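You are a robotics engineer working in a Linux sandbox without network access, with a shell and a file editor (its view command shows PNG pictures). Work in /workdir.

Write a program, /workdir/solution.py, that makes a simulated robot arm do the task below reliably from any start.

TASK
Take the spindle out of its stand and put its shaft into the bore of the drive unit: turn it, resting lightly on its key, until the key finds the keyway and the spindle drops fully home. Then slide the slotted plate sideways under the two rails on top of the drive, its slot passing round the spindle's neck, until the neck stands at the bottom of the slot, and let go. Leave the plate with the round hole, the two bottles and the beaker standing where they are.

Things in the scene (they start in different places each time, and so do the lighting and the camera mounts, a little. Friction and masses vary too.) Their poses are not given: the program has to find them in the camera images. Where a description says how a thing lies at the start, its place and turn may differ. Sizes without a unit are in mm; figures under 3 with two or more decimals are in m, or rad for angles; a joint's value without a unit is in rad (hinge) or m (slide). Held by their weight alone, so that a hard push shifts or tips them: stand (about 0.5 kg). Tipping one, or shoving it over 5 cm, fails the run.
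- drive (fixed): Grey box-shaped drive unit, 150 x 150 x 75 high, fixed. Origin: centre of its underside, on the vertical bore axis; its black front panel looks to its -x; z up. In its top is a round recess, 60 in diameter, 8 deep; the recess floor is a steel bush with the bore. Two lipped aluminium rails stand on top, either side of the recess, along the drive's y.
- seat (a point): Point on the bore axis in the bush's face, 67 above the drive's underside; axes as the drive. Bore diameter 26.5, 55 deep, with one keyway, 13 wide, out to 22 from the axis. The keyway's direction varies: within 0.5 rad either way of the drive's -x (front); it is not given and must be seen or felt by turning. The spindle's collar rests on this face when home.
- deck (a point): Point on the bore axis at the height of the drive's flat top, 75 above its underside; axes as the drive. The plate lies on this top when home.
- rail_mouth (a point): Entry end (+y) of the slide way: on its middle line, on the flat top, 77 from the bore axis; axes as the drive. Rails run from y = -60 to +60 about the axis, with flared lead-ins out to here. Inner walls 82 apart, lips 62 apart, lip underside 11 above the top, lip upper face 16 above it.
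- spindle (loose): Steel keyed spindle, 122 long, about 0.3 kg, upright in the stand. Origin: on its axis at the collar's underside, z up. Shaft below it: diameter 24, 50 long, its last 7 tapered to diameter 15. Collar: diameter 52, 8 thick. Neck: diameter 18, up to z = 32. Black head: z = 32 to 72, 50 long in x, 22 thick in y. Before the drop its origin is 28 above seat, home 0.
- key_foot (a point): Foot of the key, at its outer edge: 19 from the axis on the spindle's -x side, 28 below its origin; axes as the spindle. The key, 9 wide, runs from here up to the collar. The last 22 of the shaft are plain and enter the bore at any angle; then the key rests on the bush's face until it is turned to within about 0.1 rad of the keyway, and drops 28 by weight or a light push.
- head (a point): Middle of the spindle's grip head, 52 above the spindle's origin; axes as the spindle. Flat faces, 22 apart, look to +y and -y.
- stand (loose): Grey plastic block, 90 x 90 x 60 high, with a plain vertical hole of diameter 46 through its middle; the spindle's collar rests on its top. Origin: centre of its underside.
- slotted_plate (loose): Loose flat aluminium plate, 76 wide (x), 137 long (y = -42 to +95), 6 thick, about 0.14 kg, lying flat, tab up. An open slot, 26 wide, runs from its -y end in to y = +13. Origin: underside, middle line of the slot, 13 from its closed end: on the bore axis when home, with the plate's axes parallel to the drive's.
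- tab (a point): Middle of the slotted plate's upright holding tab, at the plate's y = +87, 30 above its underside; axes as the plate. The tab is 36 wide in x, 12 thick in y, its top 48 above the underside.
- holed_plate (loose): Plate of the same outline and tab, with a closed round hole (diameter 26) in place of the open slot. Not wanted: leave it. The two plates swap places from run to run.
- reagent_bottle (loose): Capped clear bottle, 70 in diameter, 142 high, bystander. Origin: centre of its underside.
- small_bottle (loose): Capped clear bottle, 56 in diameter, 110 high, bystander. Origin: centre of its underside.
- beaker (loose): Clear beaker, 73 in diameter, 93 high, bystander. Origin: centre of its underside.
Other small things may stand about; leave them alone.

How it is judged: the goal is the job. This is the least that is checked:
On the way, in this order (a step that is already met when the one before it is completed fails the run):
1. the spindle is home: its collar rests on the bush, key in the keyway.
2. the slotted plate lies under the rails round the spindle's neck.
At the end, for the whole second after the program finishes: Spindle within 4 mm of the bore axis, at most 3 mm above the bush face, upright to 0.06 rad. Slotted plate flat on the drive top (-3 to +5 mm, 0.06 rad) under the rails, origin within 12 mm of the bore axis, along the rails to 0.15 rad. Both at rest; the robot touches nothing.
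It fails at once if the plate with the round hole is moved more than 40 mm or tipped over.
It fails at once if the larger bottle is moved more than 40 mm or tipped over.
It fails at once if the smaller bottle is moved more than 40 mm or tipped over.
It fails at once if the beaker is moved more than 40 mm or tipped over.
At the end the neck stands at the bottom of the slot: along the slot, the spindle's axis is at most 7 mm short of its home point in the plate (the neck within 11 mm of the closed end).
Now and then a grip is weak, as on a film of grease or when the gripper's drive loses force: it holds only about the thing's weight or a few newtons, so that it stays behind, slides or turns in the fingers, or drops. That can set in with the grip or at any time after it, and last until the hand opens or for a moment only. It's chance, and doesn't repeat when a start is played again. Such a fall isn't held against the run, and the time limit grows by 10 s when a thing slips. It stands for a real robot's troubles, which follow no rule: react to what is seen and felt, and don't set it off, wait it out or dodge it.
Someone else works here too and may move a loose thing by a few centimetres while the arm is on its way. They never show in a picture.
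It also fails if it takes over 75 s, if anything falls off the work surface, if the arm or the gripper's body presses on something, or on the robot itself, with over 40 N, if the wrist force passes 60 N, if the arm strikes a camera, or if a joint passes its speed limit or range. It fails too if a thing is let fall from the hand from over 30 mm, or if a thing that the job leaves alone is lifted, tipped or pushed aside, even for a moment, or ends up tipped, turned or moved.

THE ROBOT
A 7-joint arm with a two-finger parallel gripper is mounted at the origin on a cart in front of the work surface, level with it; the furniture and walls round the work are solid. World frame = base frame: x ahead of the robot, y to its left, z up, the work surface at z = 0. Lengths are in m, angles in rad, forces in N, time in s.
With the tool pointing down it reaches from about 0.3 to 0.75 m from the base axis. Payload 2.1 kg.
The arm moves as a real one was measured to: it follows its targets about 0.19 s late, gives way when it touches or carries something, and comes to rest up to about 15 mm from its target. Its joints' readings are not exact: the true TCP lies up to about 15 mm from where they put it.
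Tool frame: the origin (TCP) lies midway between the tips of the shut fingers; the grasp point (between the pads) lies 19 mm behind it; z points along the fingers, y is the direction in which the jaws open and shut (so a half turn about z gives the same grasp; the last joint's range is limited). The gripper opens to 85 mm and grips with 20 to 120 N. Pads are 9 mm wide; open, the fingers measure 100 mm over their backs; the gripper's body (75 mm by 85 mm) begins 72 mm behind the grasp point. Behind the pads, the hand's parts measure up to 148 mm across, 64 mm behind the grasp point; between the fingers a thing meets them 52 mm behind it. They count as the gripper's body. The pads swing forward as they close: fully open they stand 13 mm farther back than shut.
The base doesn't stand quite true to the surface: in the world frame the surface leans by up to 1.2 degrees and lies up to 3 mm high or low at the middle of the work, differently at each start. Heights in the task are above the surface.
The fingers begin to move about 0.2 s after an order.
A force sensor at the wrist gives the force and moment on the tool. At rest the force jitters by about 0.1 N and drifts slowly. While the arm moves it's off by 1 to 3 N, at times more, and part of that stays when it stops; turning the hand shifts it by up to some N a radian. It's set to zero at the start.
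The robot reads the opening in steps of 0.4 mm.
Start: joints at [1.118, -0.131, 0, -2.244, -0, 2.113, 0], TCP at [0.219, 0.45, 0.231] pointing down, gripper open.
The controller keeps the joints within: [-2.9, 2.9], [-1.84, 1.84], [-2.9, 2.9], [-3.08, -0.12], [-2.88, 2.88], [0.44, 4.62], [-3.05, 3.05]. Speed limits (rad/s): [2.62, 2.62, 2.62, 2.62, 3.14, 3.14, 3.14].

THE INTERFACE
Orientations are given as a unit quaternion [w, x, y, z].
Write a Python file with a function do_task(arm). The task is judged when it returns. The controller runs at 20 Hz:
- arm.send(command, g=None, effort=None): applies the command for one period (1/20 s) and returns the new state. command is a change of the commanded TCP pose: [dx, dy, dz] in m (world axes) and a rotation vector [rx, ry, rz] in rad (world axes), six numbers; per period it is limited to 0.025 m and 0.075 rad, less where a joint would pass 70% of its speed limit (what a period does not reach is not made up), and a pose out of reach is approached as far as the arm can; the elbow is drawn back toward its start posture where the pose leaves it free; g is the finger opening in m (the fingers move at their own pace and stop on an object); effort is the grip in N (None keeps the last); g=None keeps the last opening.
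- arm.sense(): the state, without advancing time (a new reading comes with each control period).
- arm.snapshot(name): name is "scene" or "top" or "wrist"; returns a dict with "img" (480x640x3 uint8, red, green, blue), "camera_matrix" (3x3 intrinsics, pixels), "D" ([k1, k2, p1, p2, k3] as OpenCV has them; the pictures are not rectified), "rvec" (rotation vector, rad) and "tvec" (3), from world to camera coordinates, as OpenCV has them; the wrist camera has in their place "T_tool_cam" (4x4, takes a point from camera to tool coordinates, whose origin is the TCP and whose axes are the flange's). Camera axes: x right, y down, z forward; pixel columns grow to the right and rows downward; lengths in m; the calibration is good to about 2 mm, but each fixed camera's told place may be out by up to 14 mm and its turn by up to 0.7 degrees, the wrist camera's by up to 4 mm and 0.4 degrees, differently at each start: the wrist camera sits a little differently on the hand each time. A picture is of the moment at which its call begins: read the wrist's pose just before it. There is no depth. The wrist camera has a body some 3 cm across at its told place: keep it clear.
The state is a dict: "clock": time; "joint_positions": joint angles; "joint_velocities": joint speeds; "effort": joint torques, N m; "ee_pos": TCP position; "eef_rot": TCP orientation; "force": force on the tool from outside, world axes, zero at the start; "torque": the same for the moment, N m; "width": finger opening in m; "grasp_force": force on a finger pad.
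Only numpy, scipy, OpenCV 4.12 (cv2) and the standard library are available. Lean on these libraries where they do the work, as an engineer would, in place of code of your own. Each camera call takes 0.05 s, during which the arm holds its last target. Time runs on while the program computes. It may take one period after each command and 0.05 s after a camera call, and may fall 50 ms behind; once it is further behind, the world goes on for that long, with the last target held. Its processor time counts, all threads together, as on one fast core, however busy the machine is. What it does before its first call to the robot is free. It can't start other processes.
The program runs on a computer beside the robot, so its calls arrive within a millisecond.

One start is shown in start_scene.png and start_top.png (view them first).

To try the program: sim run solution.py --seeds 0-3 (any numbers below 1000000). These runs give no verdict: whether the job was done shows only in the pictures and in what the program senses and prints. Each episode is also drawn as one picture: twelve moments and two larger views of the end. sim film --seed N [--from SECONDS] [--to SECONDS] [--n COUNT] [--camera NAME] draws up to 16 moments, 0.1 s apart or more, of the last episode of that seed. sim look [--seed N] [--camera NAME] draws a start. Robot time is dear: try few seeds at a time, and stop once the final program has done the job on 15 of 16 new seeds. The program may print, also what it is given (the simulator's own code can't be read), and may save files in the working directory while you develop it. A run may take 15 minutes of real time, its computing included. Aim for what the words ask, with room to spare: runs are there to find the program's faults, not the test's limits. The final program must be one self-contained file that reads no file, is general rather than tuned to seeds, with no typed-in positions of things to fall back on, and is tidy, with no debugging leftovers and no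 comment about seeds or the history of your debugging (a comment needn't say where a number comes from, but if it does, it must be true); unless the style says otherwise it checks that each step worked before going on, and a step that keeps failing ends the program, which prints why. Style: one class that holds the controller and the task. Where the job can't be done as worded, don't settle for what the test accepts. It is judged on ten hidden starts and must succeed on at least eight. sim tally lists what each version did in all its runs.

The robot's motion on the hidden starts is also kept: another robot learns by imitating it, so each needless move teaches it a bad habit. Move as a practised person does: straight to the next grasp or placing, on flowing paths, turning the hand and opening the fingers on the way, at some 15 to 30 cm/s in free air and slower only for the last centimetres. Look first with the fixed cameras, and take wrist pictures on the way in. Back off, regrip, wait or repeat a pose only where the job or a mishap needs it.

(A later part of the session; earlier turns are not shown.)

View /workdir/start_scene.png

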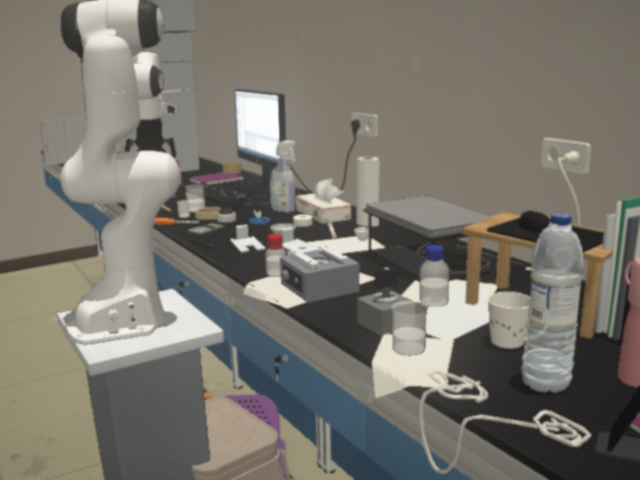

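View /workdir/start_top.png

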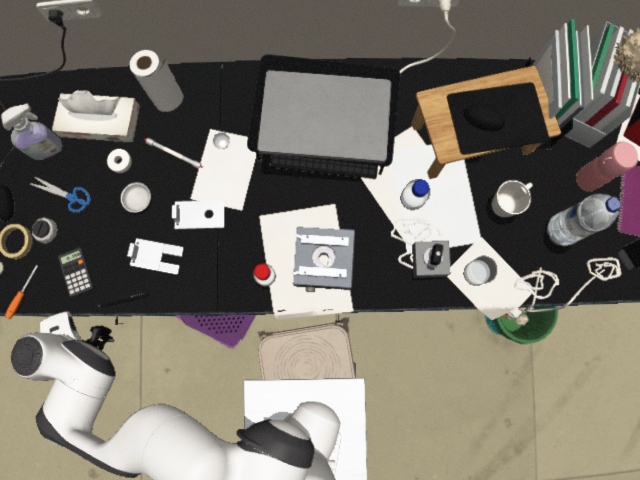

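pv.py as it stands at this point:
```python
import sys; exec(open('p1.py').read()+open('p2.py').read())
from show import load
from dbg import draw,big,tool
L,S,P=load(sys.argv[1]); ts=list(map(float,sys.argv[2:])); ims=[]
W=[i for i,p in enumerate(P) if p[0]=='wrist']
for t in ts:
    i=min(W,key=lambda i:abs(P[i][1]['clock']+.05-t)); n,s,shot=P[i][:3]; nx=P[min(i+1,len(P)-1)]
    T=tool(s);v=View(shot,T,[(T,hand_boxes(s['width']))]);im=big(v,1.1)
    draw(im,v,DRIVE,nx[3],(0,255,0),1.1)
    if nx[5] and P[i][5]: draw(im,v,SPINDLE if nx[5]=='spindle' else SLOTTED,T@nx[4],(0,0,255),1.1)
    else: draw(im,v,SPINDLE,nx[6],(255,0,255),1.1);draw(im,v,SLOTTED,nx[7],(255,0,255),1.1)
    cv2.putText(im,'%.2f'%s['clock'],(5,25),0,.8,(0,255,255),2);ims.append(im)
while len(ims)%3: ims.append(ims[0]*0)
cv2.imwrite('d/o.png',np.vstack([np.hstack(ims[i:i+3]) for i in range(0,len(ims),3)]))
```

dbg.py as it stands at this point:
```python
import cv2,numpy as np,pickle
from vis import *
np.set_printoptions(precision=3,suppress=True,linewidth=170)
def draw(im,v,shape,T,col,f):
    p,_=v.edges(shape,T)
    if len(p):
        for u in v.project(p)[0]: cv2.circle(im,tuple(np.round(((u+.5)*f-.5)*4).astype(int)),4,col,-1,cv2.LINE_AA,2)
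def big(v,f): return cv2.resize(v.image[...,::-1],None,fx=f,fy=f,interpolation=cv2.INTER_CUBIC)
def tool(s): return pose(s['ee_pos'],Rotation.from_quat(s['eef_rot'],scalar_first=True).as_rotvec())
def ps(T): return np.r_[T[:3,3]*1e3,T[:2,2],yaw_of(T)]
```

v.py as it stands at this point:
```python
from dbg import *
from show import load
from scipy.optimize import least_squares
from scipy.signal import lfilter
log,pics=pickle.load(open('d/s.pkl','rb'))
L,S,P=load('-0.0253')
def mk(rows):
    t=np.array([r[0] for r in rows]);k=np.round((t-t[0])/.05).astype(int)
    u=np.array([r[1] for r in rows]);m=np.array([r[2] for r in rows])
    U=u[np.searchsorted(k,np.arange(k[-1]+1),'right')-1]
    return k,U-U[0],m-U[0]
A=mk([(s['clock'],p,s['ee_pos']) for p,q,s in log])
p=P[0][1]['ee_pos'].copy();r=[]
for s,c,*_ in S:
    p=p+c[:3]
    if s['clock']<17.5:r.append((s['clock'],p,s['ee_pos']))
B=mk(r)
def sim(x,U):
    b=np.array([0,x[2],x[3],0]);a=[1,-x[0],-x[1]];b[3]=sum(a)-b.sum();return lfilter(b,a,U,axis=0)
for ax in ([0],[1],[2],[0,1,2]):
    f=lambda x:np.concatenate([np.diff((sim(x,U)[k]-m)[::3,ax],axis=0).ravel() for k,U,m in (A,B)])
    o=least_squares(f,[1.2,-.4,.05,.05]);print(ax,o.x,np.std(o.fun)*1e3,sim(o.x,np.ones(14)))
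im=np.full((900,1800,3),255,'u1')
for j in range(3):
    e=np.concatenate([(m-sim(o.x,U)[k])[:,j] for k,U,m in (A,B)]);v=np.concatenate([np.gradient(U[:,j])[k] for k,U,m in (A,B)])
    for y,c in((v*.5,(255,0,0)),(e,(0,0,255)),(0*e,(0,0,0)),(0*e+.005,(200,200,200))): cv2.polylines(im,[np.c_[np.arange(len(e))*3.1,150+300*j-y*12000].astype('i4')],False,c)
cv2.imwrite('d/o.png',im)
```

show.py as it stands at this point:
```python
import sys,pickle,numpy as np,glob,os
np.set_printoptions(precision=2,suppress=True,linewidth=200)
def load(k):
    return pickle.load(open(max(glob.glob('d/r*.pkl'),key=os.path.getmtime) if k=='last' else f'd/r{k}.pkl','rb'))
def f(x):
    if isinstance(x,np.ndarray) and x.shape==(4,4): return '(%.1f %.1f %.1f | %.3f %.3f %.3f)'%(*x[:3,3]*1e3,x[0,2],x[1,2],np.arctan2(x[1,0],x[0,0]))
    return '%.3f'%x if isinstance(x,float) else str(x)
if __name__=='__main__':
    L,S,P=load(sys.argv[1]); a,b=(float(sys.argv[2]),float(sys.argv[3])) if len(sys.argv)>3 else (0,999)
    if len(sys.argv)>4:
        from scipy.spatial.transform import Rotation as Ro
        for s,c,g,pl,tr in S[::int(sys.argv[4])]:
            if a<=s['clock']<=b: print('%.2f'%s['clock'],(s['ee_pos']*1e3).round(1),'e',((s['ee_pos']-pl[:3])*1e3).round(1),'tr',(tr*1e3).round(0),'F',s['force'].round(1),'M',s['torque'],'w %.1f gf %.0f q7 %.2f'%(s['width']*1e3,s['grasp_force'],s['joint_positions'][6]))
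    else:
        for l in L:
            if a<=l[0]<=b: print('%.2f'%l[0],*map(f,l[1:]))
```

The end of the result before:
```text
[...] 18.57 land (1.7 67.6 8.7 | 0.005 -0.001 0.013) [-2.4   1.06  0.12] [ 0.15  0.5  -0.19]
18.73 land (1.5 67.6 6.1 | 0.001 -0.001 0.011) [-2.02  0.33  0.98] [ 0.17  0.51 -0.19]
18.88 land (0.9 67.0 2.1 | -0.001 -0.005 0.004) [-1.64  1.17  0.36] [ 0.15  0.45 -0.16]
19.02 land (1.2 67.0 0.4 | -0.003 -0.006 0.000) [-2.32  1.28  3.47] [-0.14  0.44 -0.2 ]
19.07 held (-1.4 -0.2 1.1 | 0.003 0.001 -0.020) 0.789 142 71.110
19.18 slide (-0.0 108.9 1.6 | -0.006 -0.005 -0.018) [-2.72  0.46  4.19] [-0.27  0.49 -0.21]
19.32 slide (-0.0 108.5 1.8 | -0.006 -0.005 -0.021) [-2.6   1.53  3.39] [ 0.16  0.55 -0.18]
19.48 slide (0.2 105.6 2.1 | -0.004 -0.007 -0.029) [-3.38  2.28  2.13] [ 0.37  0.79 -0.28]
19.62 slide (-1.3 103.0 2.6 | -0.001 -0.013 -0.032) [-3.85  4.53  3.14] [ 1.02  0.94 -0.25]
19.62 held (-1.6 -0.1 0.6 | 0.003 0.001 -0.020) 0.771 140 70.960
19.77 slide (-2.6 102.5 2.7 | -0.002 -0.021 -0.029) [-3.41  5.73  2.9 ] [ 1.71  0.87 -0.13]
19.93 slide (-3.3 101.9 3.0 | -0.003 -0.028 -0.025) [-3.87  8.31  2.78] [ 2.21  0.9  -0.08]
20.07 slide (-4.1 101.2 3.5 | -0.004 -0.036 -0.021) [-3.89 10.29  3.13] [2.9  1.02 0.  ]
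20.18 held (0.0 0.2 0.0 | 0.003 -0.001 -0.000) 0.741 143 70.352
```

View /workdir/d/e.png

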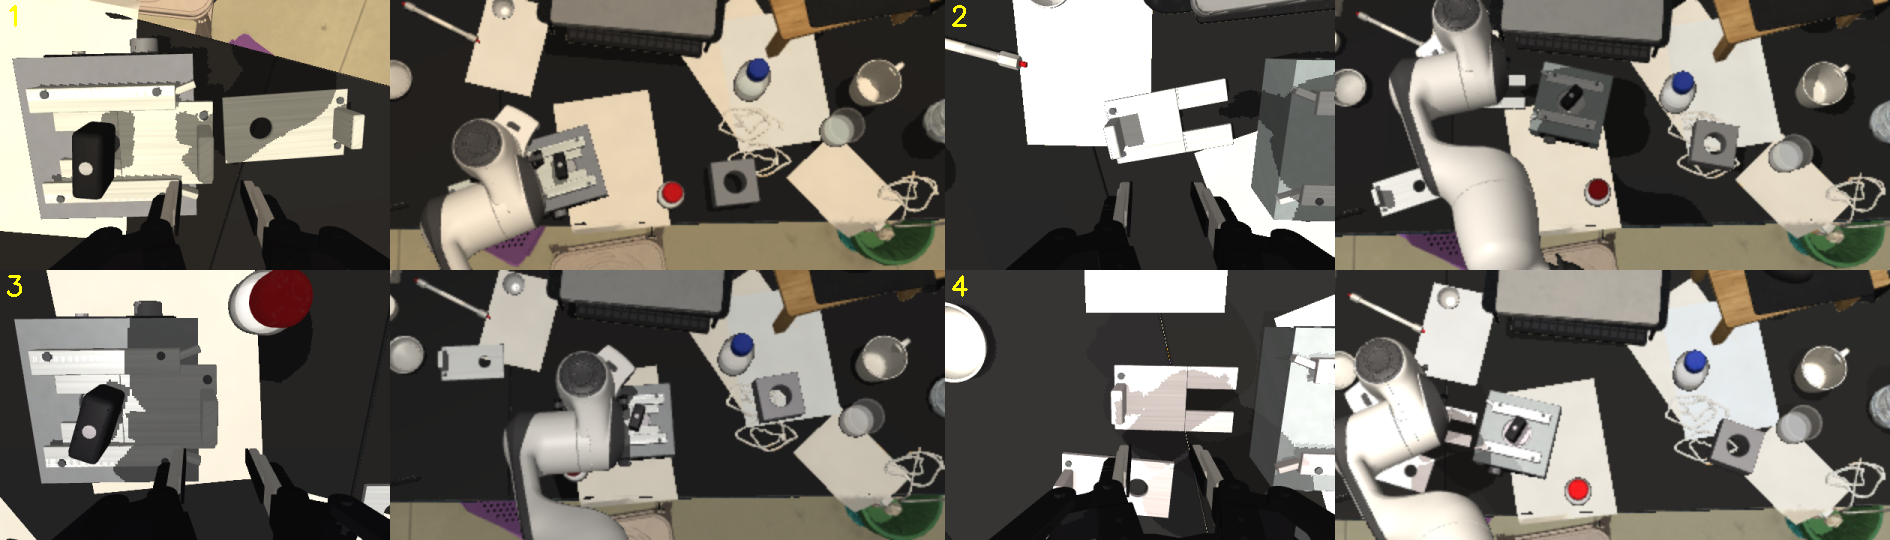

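```bash
cd /workdir; python3 pv.py -0.0198 15.53 16.23 16.93 17.27 17.98 19.62; cp d/o.png d/o1.png; cat > v.py <<'E'
from dbg import *
ims=[]
for k in range(30):
    d=pickle.load(open(f'd/c{k}.pkl','rb'));ims.append(d['wrist']['img'][300:460,140:600,::-1])
up=lambda i:cv2.resize(cv2.convertScaleAbs(i,alpha=1.5),None,fx=4,fy=4,interpolation=cv2.INTER_CUBIC)
cv2.imwrite('d/o.png',np.vstack([up(ims[0]),up(ims[2]),up(np.mean(ims,0))]))
E
python3 v.py
```

View /workdir/d/o1.png

View /workdir/d/o.png

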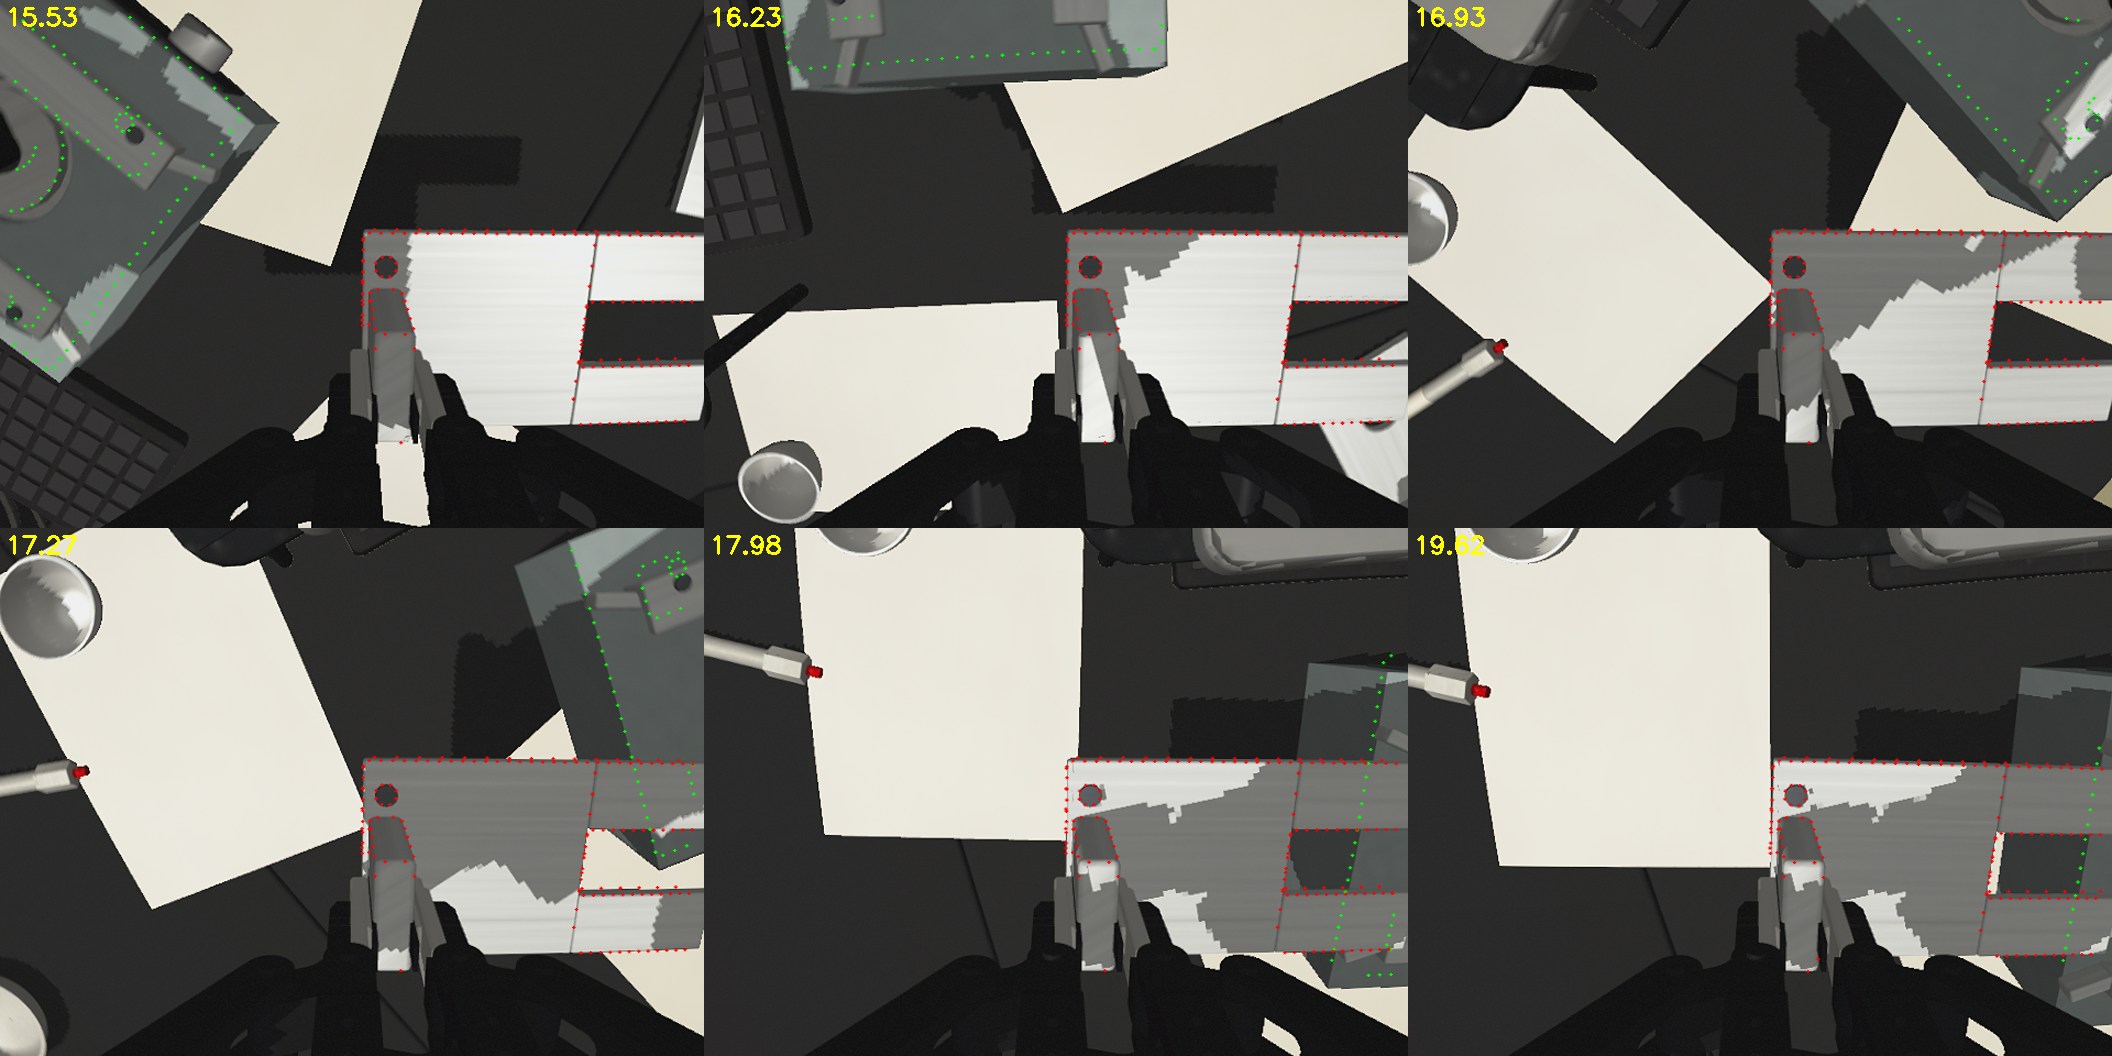

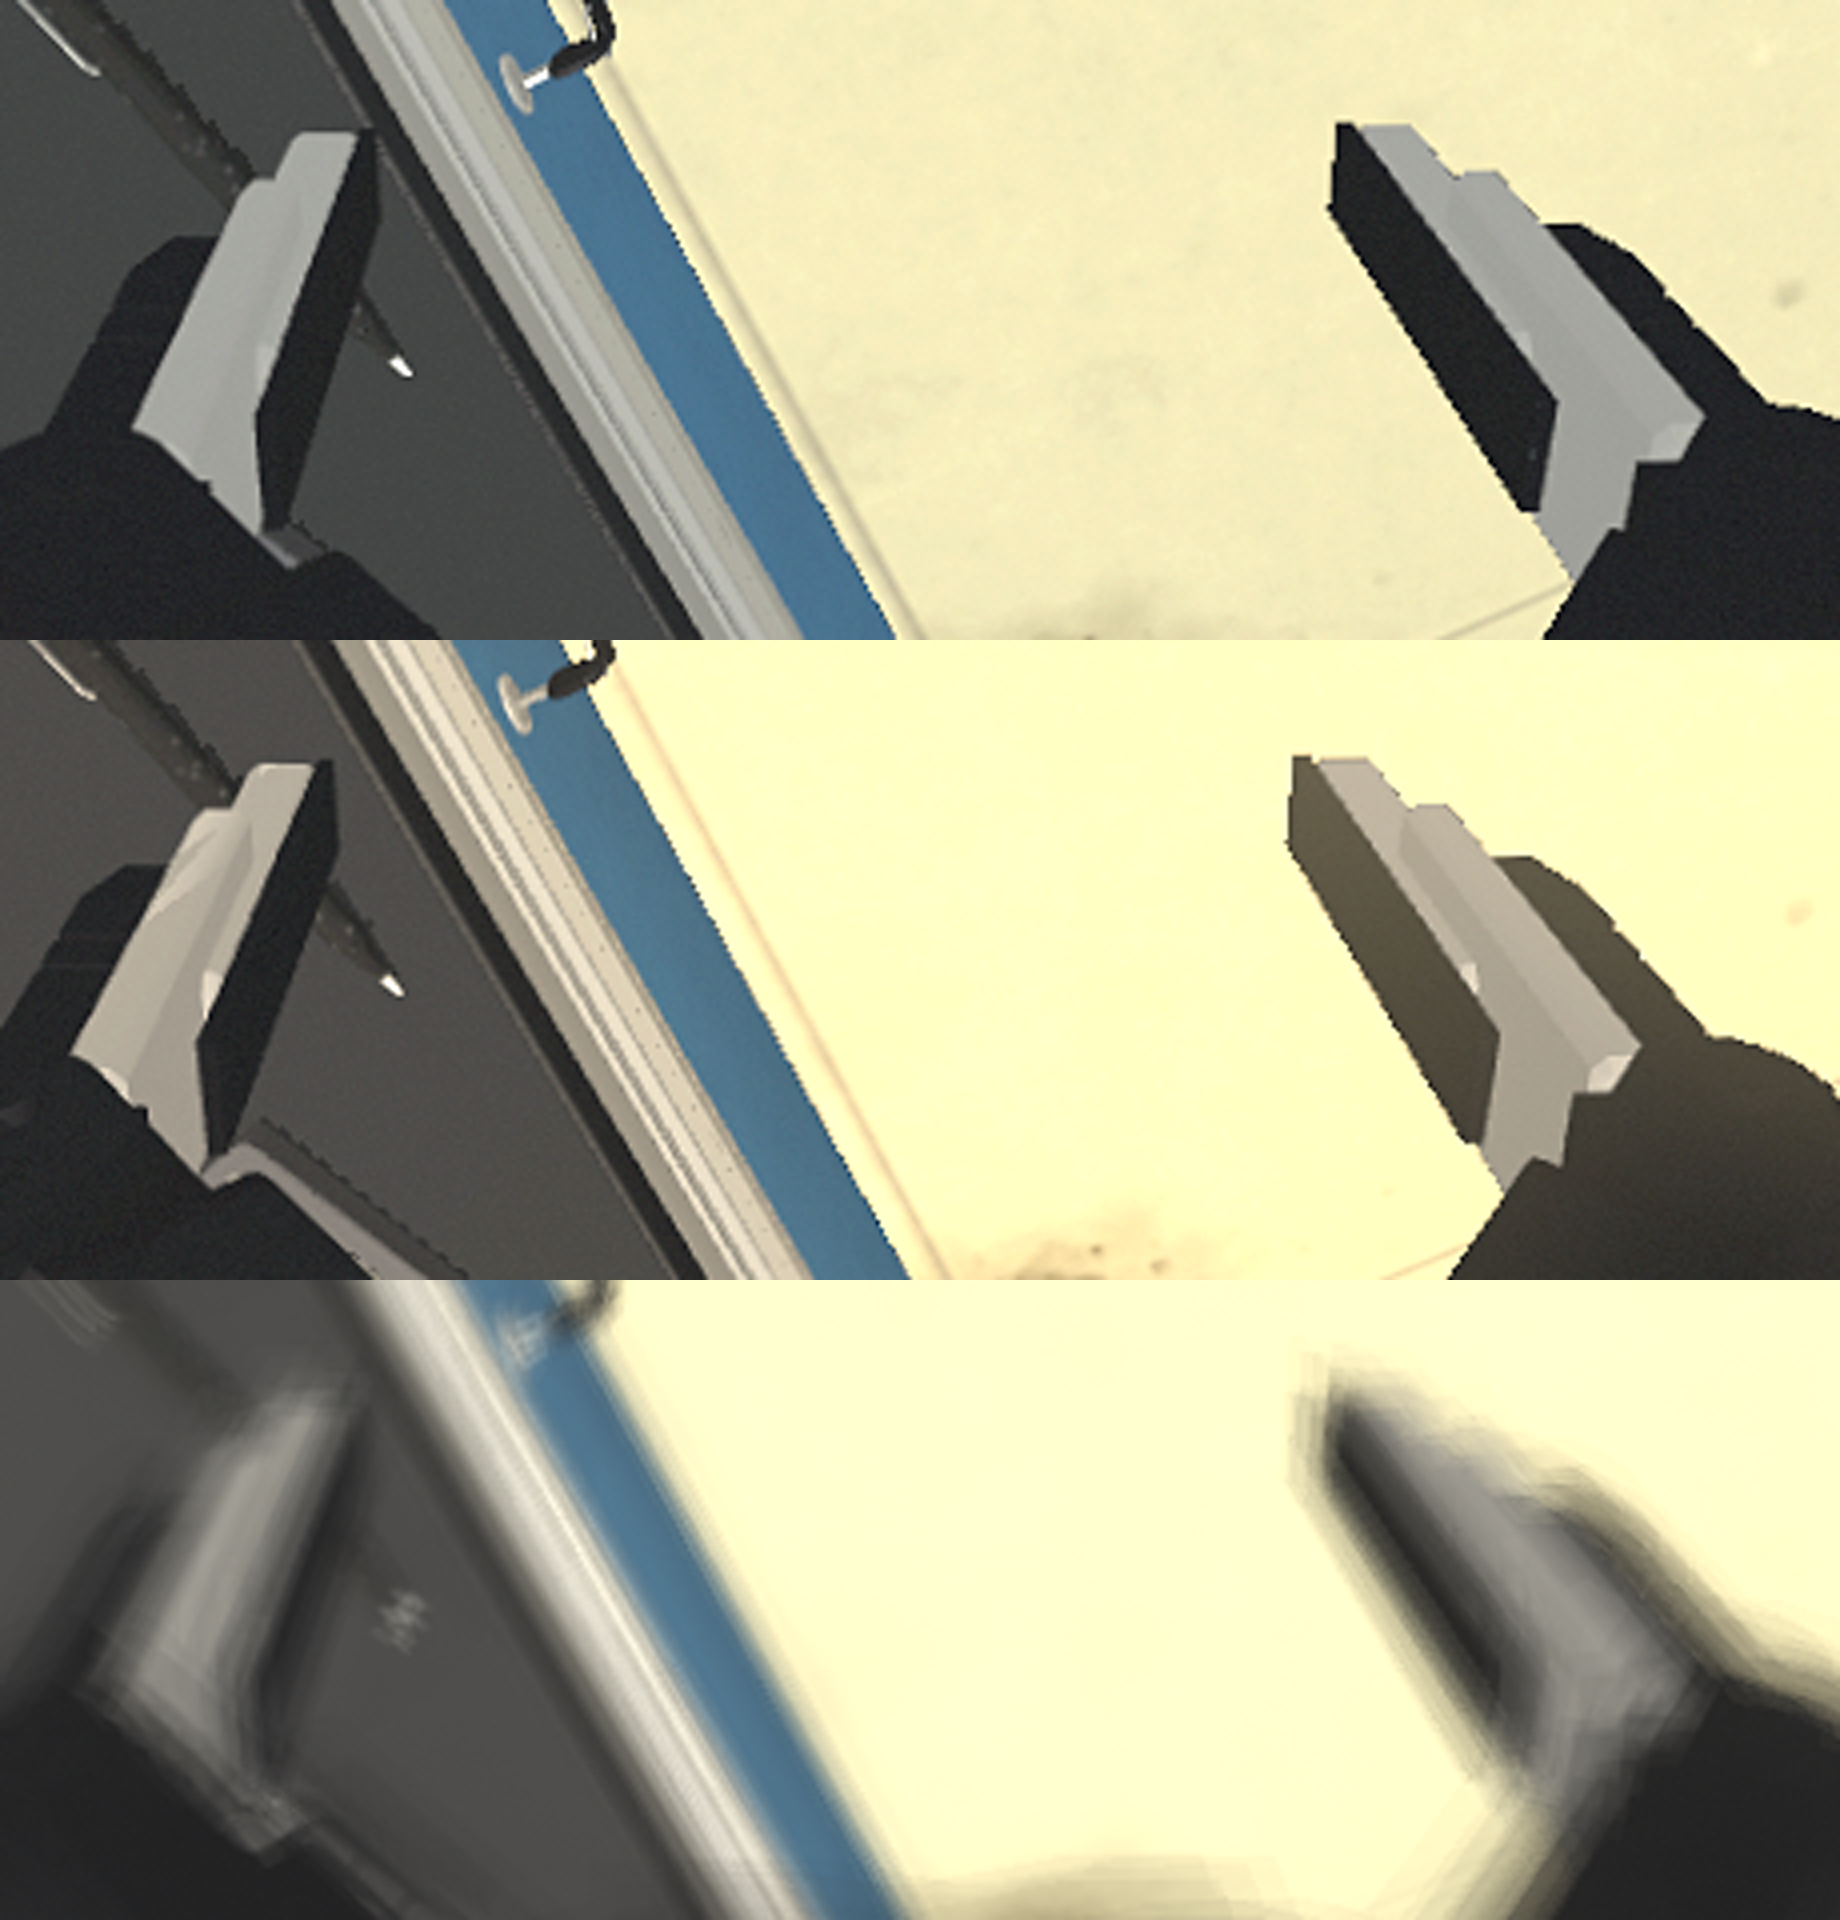

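```bash
cd /workdir; cat > v.py <<'E'
exec(open('p1.py').read()+open('p2.py').read())
from show import load
from dbg import draw,big,tool,ps
import pickle
def bp(shot,px,axis,val):
    r=np.r_[cv2.undistortPoints(np.array([[[140+(px[0]+.5)/4-.5,300+(px[1]+.5)/4-.5]]]),shot['camera_matrix'],shot['D'])[0,0],1];T=shot['T_tool_cam'];d=T[:3,:3]@r
    return ((T[:3,3]+d*(val-T[axis,3])/d[axis])*1e3).round(1)
sh=pickle.load(open('d/c0.pkl','rb'))['wrist']
for p in [(1338,123),(1355,125),(1410,126),(1455,175),(1497,172),(1705,415),(1558,402),(375,130),(358,132),(298,134),(275,180),(247,183),(133,427),(255,412)]: print(p,bp(sh,p,0,-.0045))
for p in [(1330,208),(1520,510),(1538,510),(380,215),(283,525)]: print(p,bp(sh,p,0,.0045))
L,S,P=load('-0.0253');pl=[]
for t in (8.13,8.48):
    i=min(range(1,len(P)),key=lambda i:abs(P[i][1]['clock']+.05-t)); n,s,shot=P[i][:3];T=P[i+1][3]
    v=View(shot,inv(T)@tool(s))
    for z in (.086,.091):
        im=v.plan((-.07,.04,z),(840,300),.001/6).clip(0,255).astype('u1')[...,::-1].copy()
        for x in range(-60,61,10): cv2.line(im,(420+6*x,0),(420+6*x,350),(0,255,0))
        for y in (50,60,70,80): cv2.line(im,(0,6*(y-40)),(840,6*(y-40)),(0,255,0))
        pl.append(im)
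cv2.imwrite('d/o.png',np.vstack([np.hstack(pl[:2]),np.hstack(pl[2:])]))
E
python3 v.py
```

View /workdir/d/o.png

```text
(1338, 123) [ -4.5 -41.4 -20.2]
(1355, 125) [ -4.5 -42.7 -20.7]
(1410, 126) [ -4.5 -47.5 -21. ]
(1455, 175) [ -4.5 -48.  -30.3]
(1497, 172) [ -4.5 -51.7 -29.9]
(1705, 415) [ -4.5 -52.2 -65.2]
(1558, 402) [ -4.5 -43.  -63.1]
(375, 130) [ -4.5  41.1 -21.1]
(358, 132) [ -4.5  42.5 -21.5]
(298, 134) [ -4.5  47.5 -22. ]
(275, 180) [ -4.5  47.7 -30.4]
(247, 183) [ -4.5  49.9 -31. ]
(133, 427) [ -4.5  49.7 -65.1]
(255, 412) [ -4.5  42.2 -63.2]
(1330, 208) [  4.5 -42.1 -18.6]
(1520, 510) [  4.5 -42.  -62.3]
(1538, 510) [  4.5 -43.2 -62.4]
(380, 215) [  4.5  41.4 -19.3]
(283, 525) [  4.5  41.1 -62.8]
```

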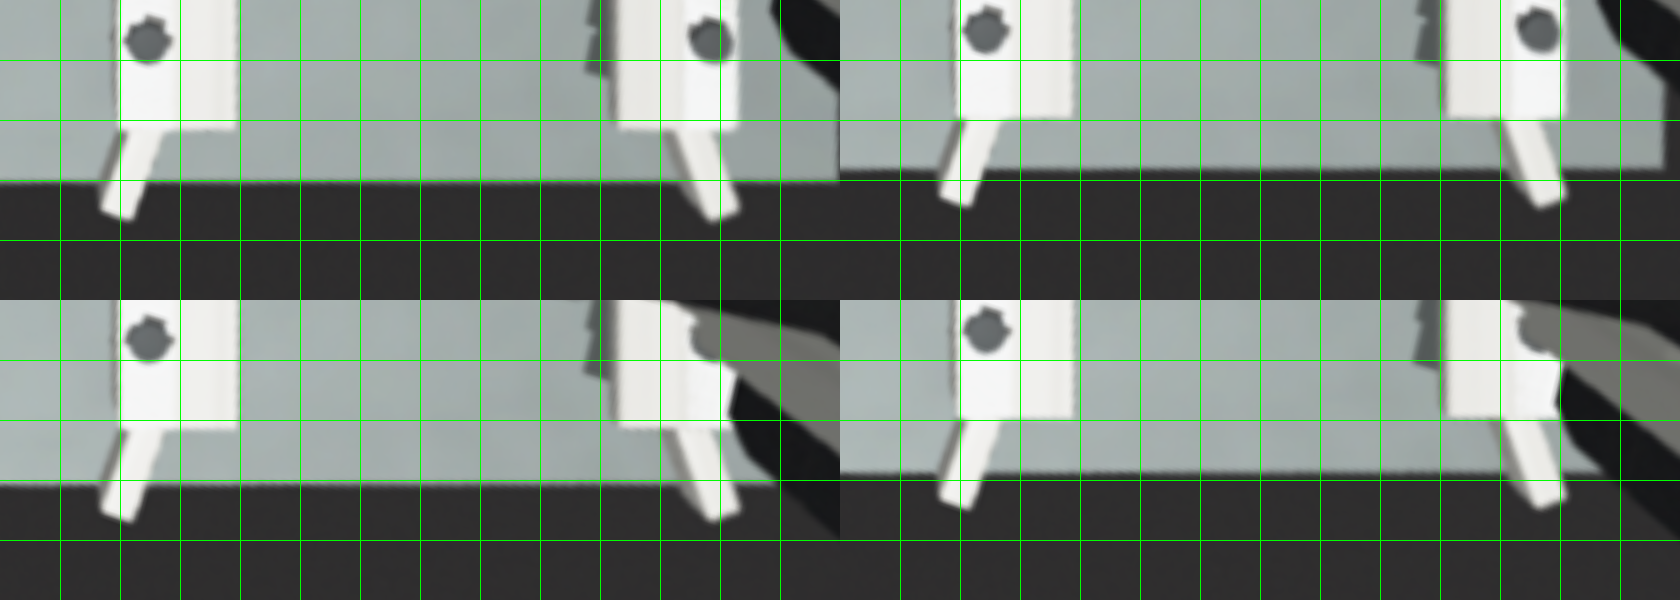

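```bash
cd /workdir; cat > v.py <<'E'
exec(open('p1.py').read()+open('p2.py').read())
from dbg import draw,big,tool,ps
import pickle
def finger(side,dx=0,dz=0,k=1):
    tip,root=20*k+dz,63*k+dz
    runs=[((-4.5,43,tip+1),(-4.5,43,root)),((4.5,42,tip),(4.5,42,root)),((-4.5,42,tip),(4.5,42,tip)),((-4.5,43,root),(4.5,43,root)),
          ((-4.5,42,tip+1),(-4.5,48,tip+1)),((-4.5,48,tip+2),(-4.5,48,tip+10)),((-4.5,51,tip+11),(-4.5,51,root))]
    return np.vstack([line(np.multiply(a,(1,side*k,1))+(dx,0,0),np.multiply(b,(1,side*k,1))+(dx,0,0),UP,step=1.5 if abs(a[2]-b[2])<9 else 3) for a,b in runs])
F=Shape([finger(1),finger(-1)],[[(0,0,-9),(1,1,-8)]])
o=[];ims=[]
for k in range(30):
    v=View(pickle.load(open(f'd/c{k}.pkl','rb'))['wrist'],DOWN)
    g=max((v.search(F,pose((0,0,z)),.008,[0.],.0005)[0] for z in(-.006,-.003,0,.003,.006)),key=lambda m:m[0])
    T,q,n=v.fit(F,g[1],(.01,.01,.01,1e-4,1e-4,.004),spreads=(4,3,2,1.5,1));o.append(np.r_[ps(T)[[0,1,2,5]],q,g[0]])
    if k<3: im=big(v,4);draw(im,v,F,T,(0,0,255),4);ims.append(im[1200:1840,560:2400])
o=np.array(o);print(o,o.mean(0),o.std(0),np.linalg.norm(o[:,:3]-o.mean(0)[:3],axis=1))
cv2.imwrite('d/o.png',np.vstack(ims))
E
python3 v.py
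```

View /workdir/d/o.png

```text
[[ 0.823  0.4   -1.198  0.002  0.808  0.83 ]
 [-1.475 -0.72  -0.767  0.001  0.833  0.879]
 [ 0.185 -3.493 -1.764  0.003  0.892  0.807]
 [ 1.666 -0.334 -2.894  0.     0.858  0.882]
 [-2.055 -0.776 -5.49   0.003  0.883  0.849]
 [-3.916  0.041 -3.908 -0.     0.858  0.796]
 [-1.21  -1.888 -1.304  0.002  0.883  0.803]
 [-1.122  0.362  0.306  0.002  0.858  0.867]
 [-0.303 -2.24  -1.358 -0.001  0.9    0.847]
 [-1.295  0.752 -1.345  0.001  0.85   0.799]
 [ 0.951 -3.315 -4.263  0.002  0.867  0.858]
 [ 1.802  0.289 -3.338 -0.     0.85   0.895]
 [ 0.401  0.032 -1.642  0.001  0.833  0.742]
 [-2.479 -1.188 -0.134  0.001  0.85   0.874]
 [-1.873 -4.4    0.367 -0.001  0.85   0.75 ]
 [-1.22   1.11  -0.618  0.     0.85   0.851]
 [-3.538 -1.589  0.284 -0.001  0.867  0.835]
 [-0.271 -2.964 -2.212 -0.     0.867  0.82 ]
 [ 0.738 -1.511 -0.271  0.     0.883  0.857]
 [ 1.093 -0.309  0.387 -0.     0.858  0.899]
 [-1.412 -0.69  -0.759  0.002  0.85   0.839]
 [-2.606 -0.717 -1.512  0.     0.908  0.831]
 [ 0.054 -0.278 -3.844  0.002  0.867  0.874]
 [-0.312 -0.521  1.119 -0.     0.892  0.859]
 [-4.343 -3.844 -3.91   0.002  0.9    0.745]
 [ 0.337 -3.239 -1.898  0.002  0.8    0.845]
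 [ 1.894 -1.714 -1.262 -0.     0.833  0.88 ]
 [-1.493  1.494 -3.801  0.002  0.858  0.867]
 [-3.072 -2.566 -3.808  0.     0.892  0.818]
 [ 0.78  -0.408 -0.645  0.003  0.842  0.866]] [-0.776 -1.141 -1.716  0.001  0.861  0.839] [1.685 1.518 1.658 0.001 0.026 0.041] [2.28  1.251 2.541 2.828 4.002 4.008 0.957 2.543 1.25  1.997 3.767 3.364 1.663 2.325 4.02  2.543 3.44  1.955 2.125 2.934 1.234 1.89  2.442 2.938 4.984 2.382 2.768 3.435
 3.418 2.026]
```

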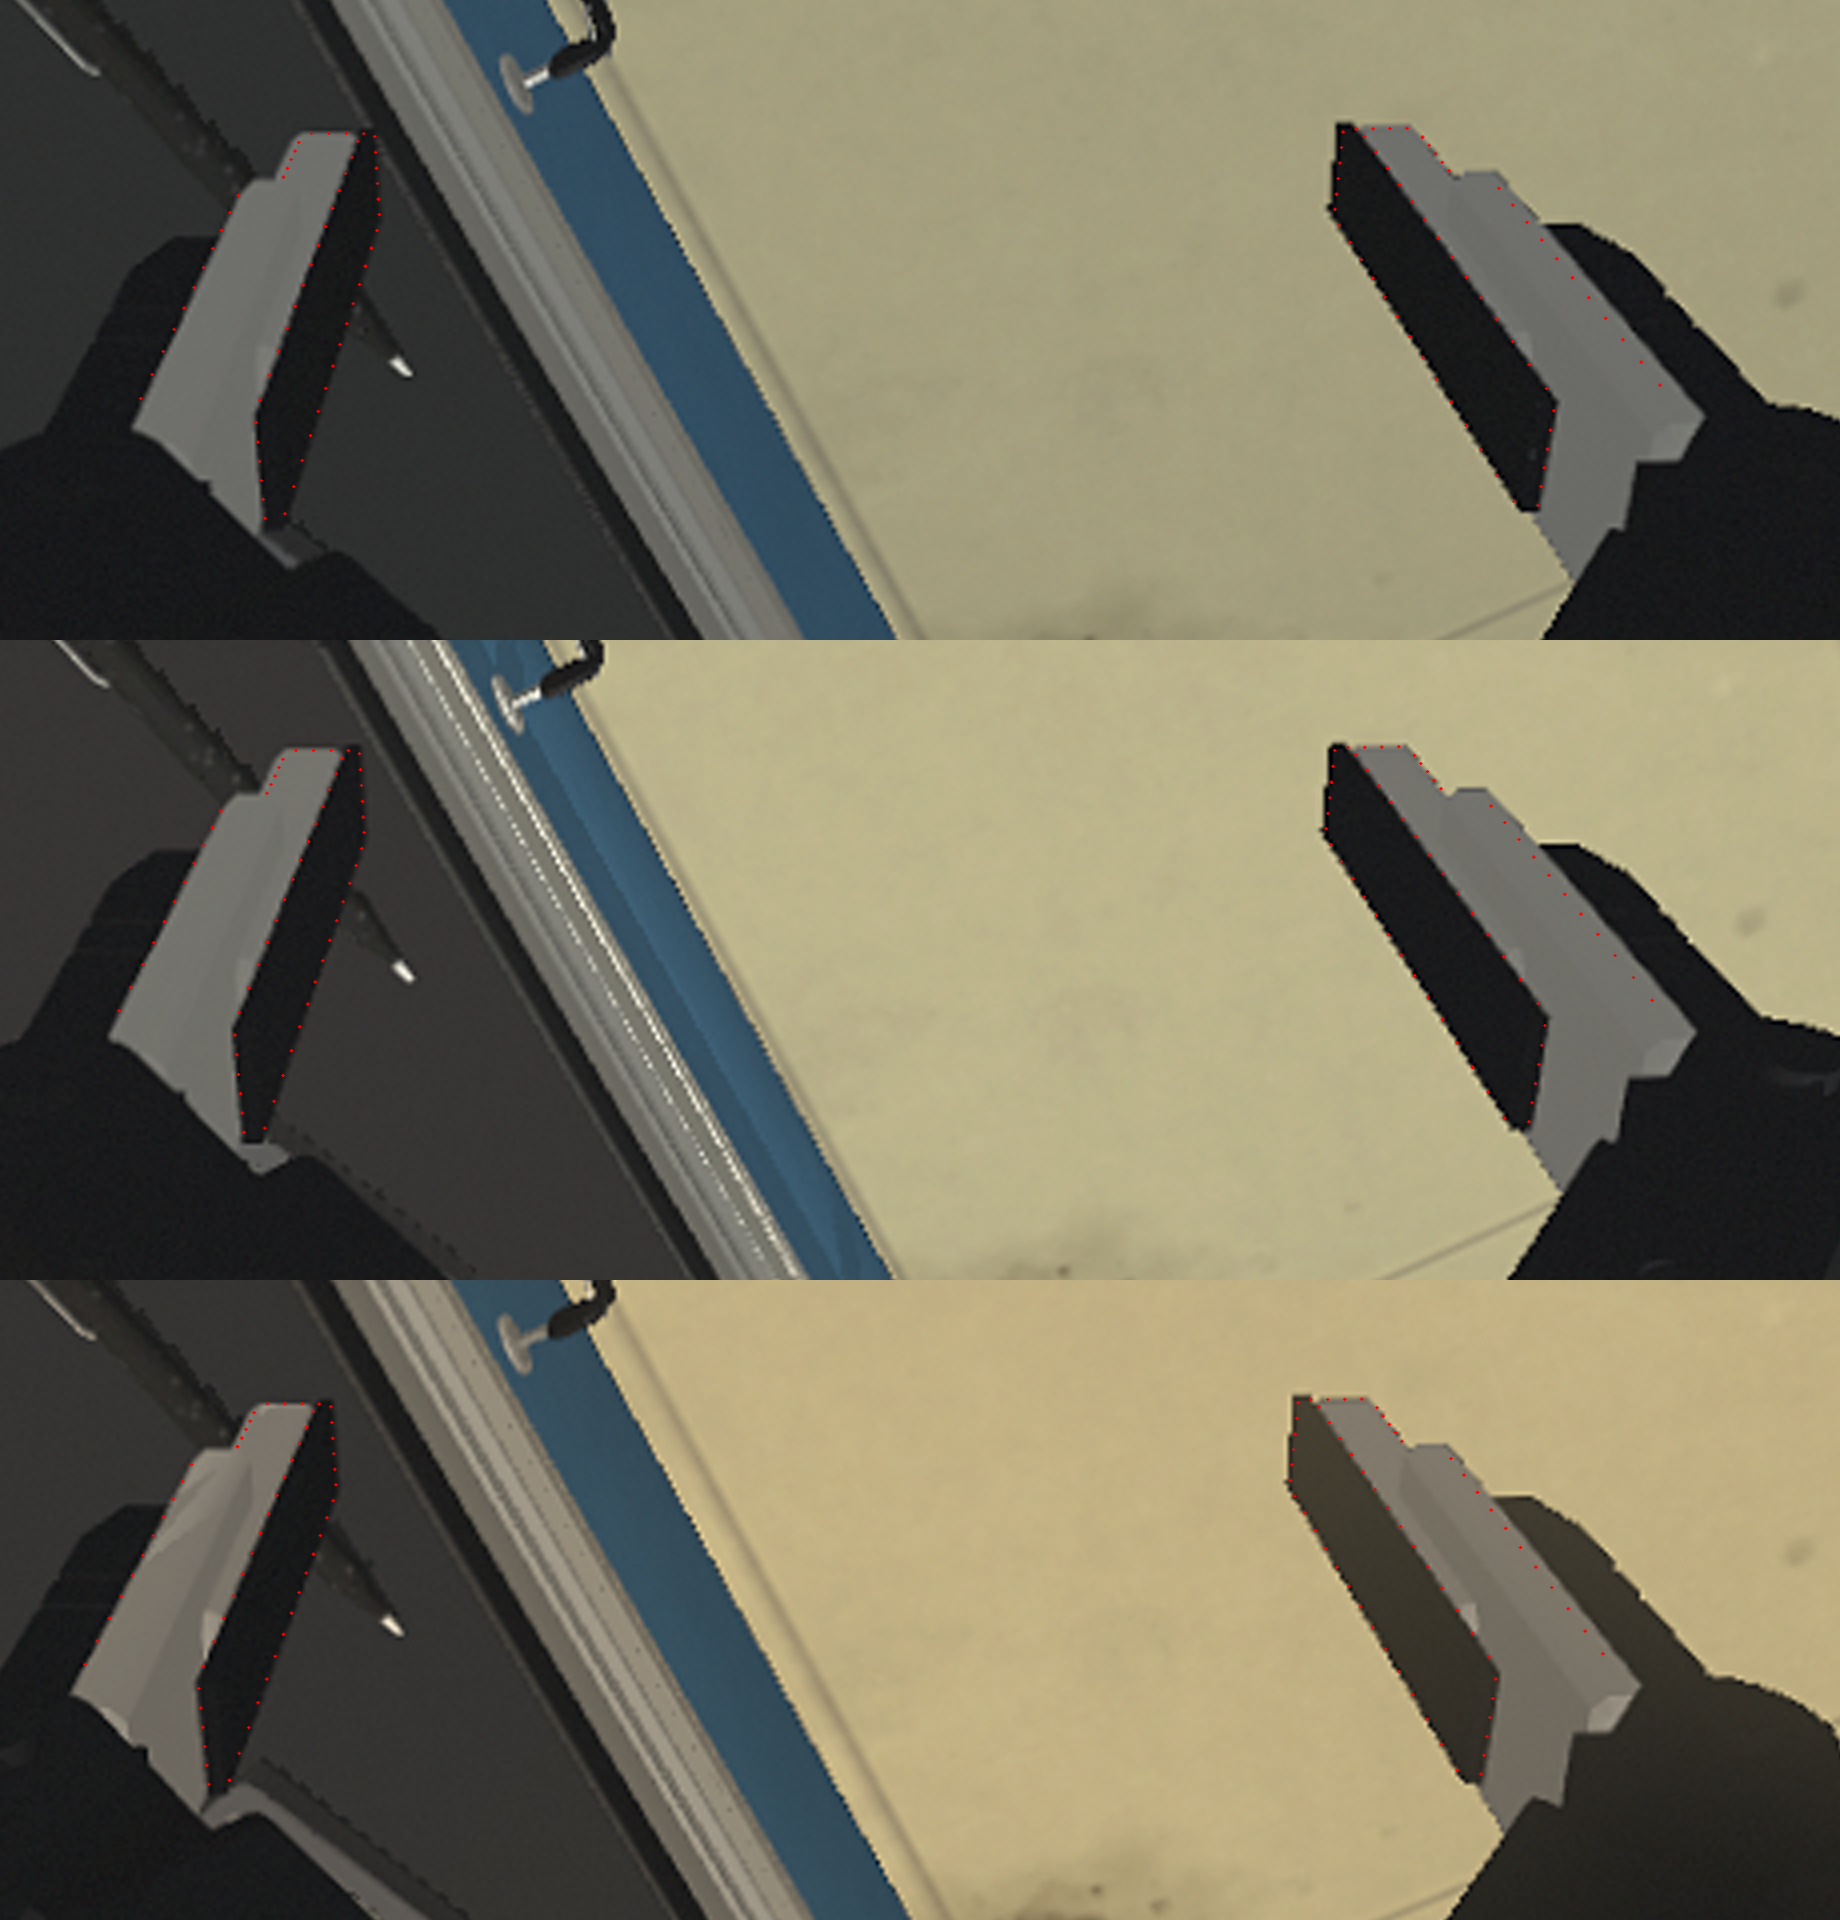

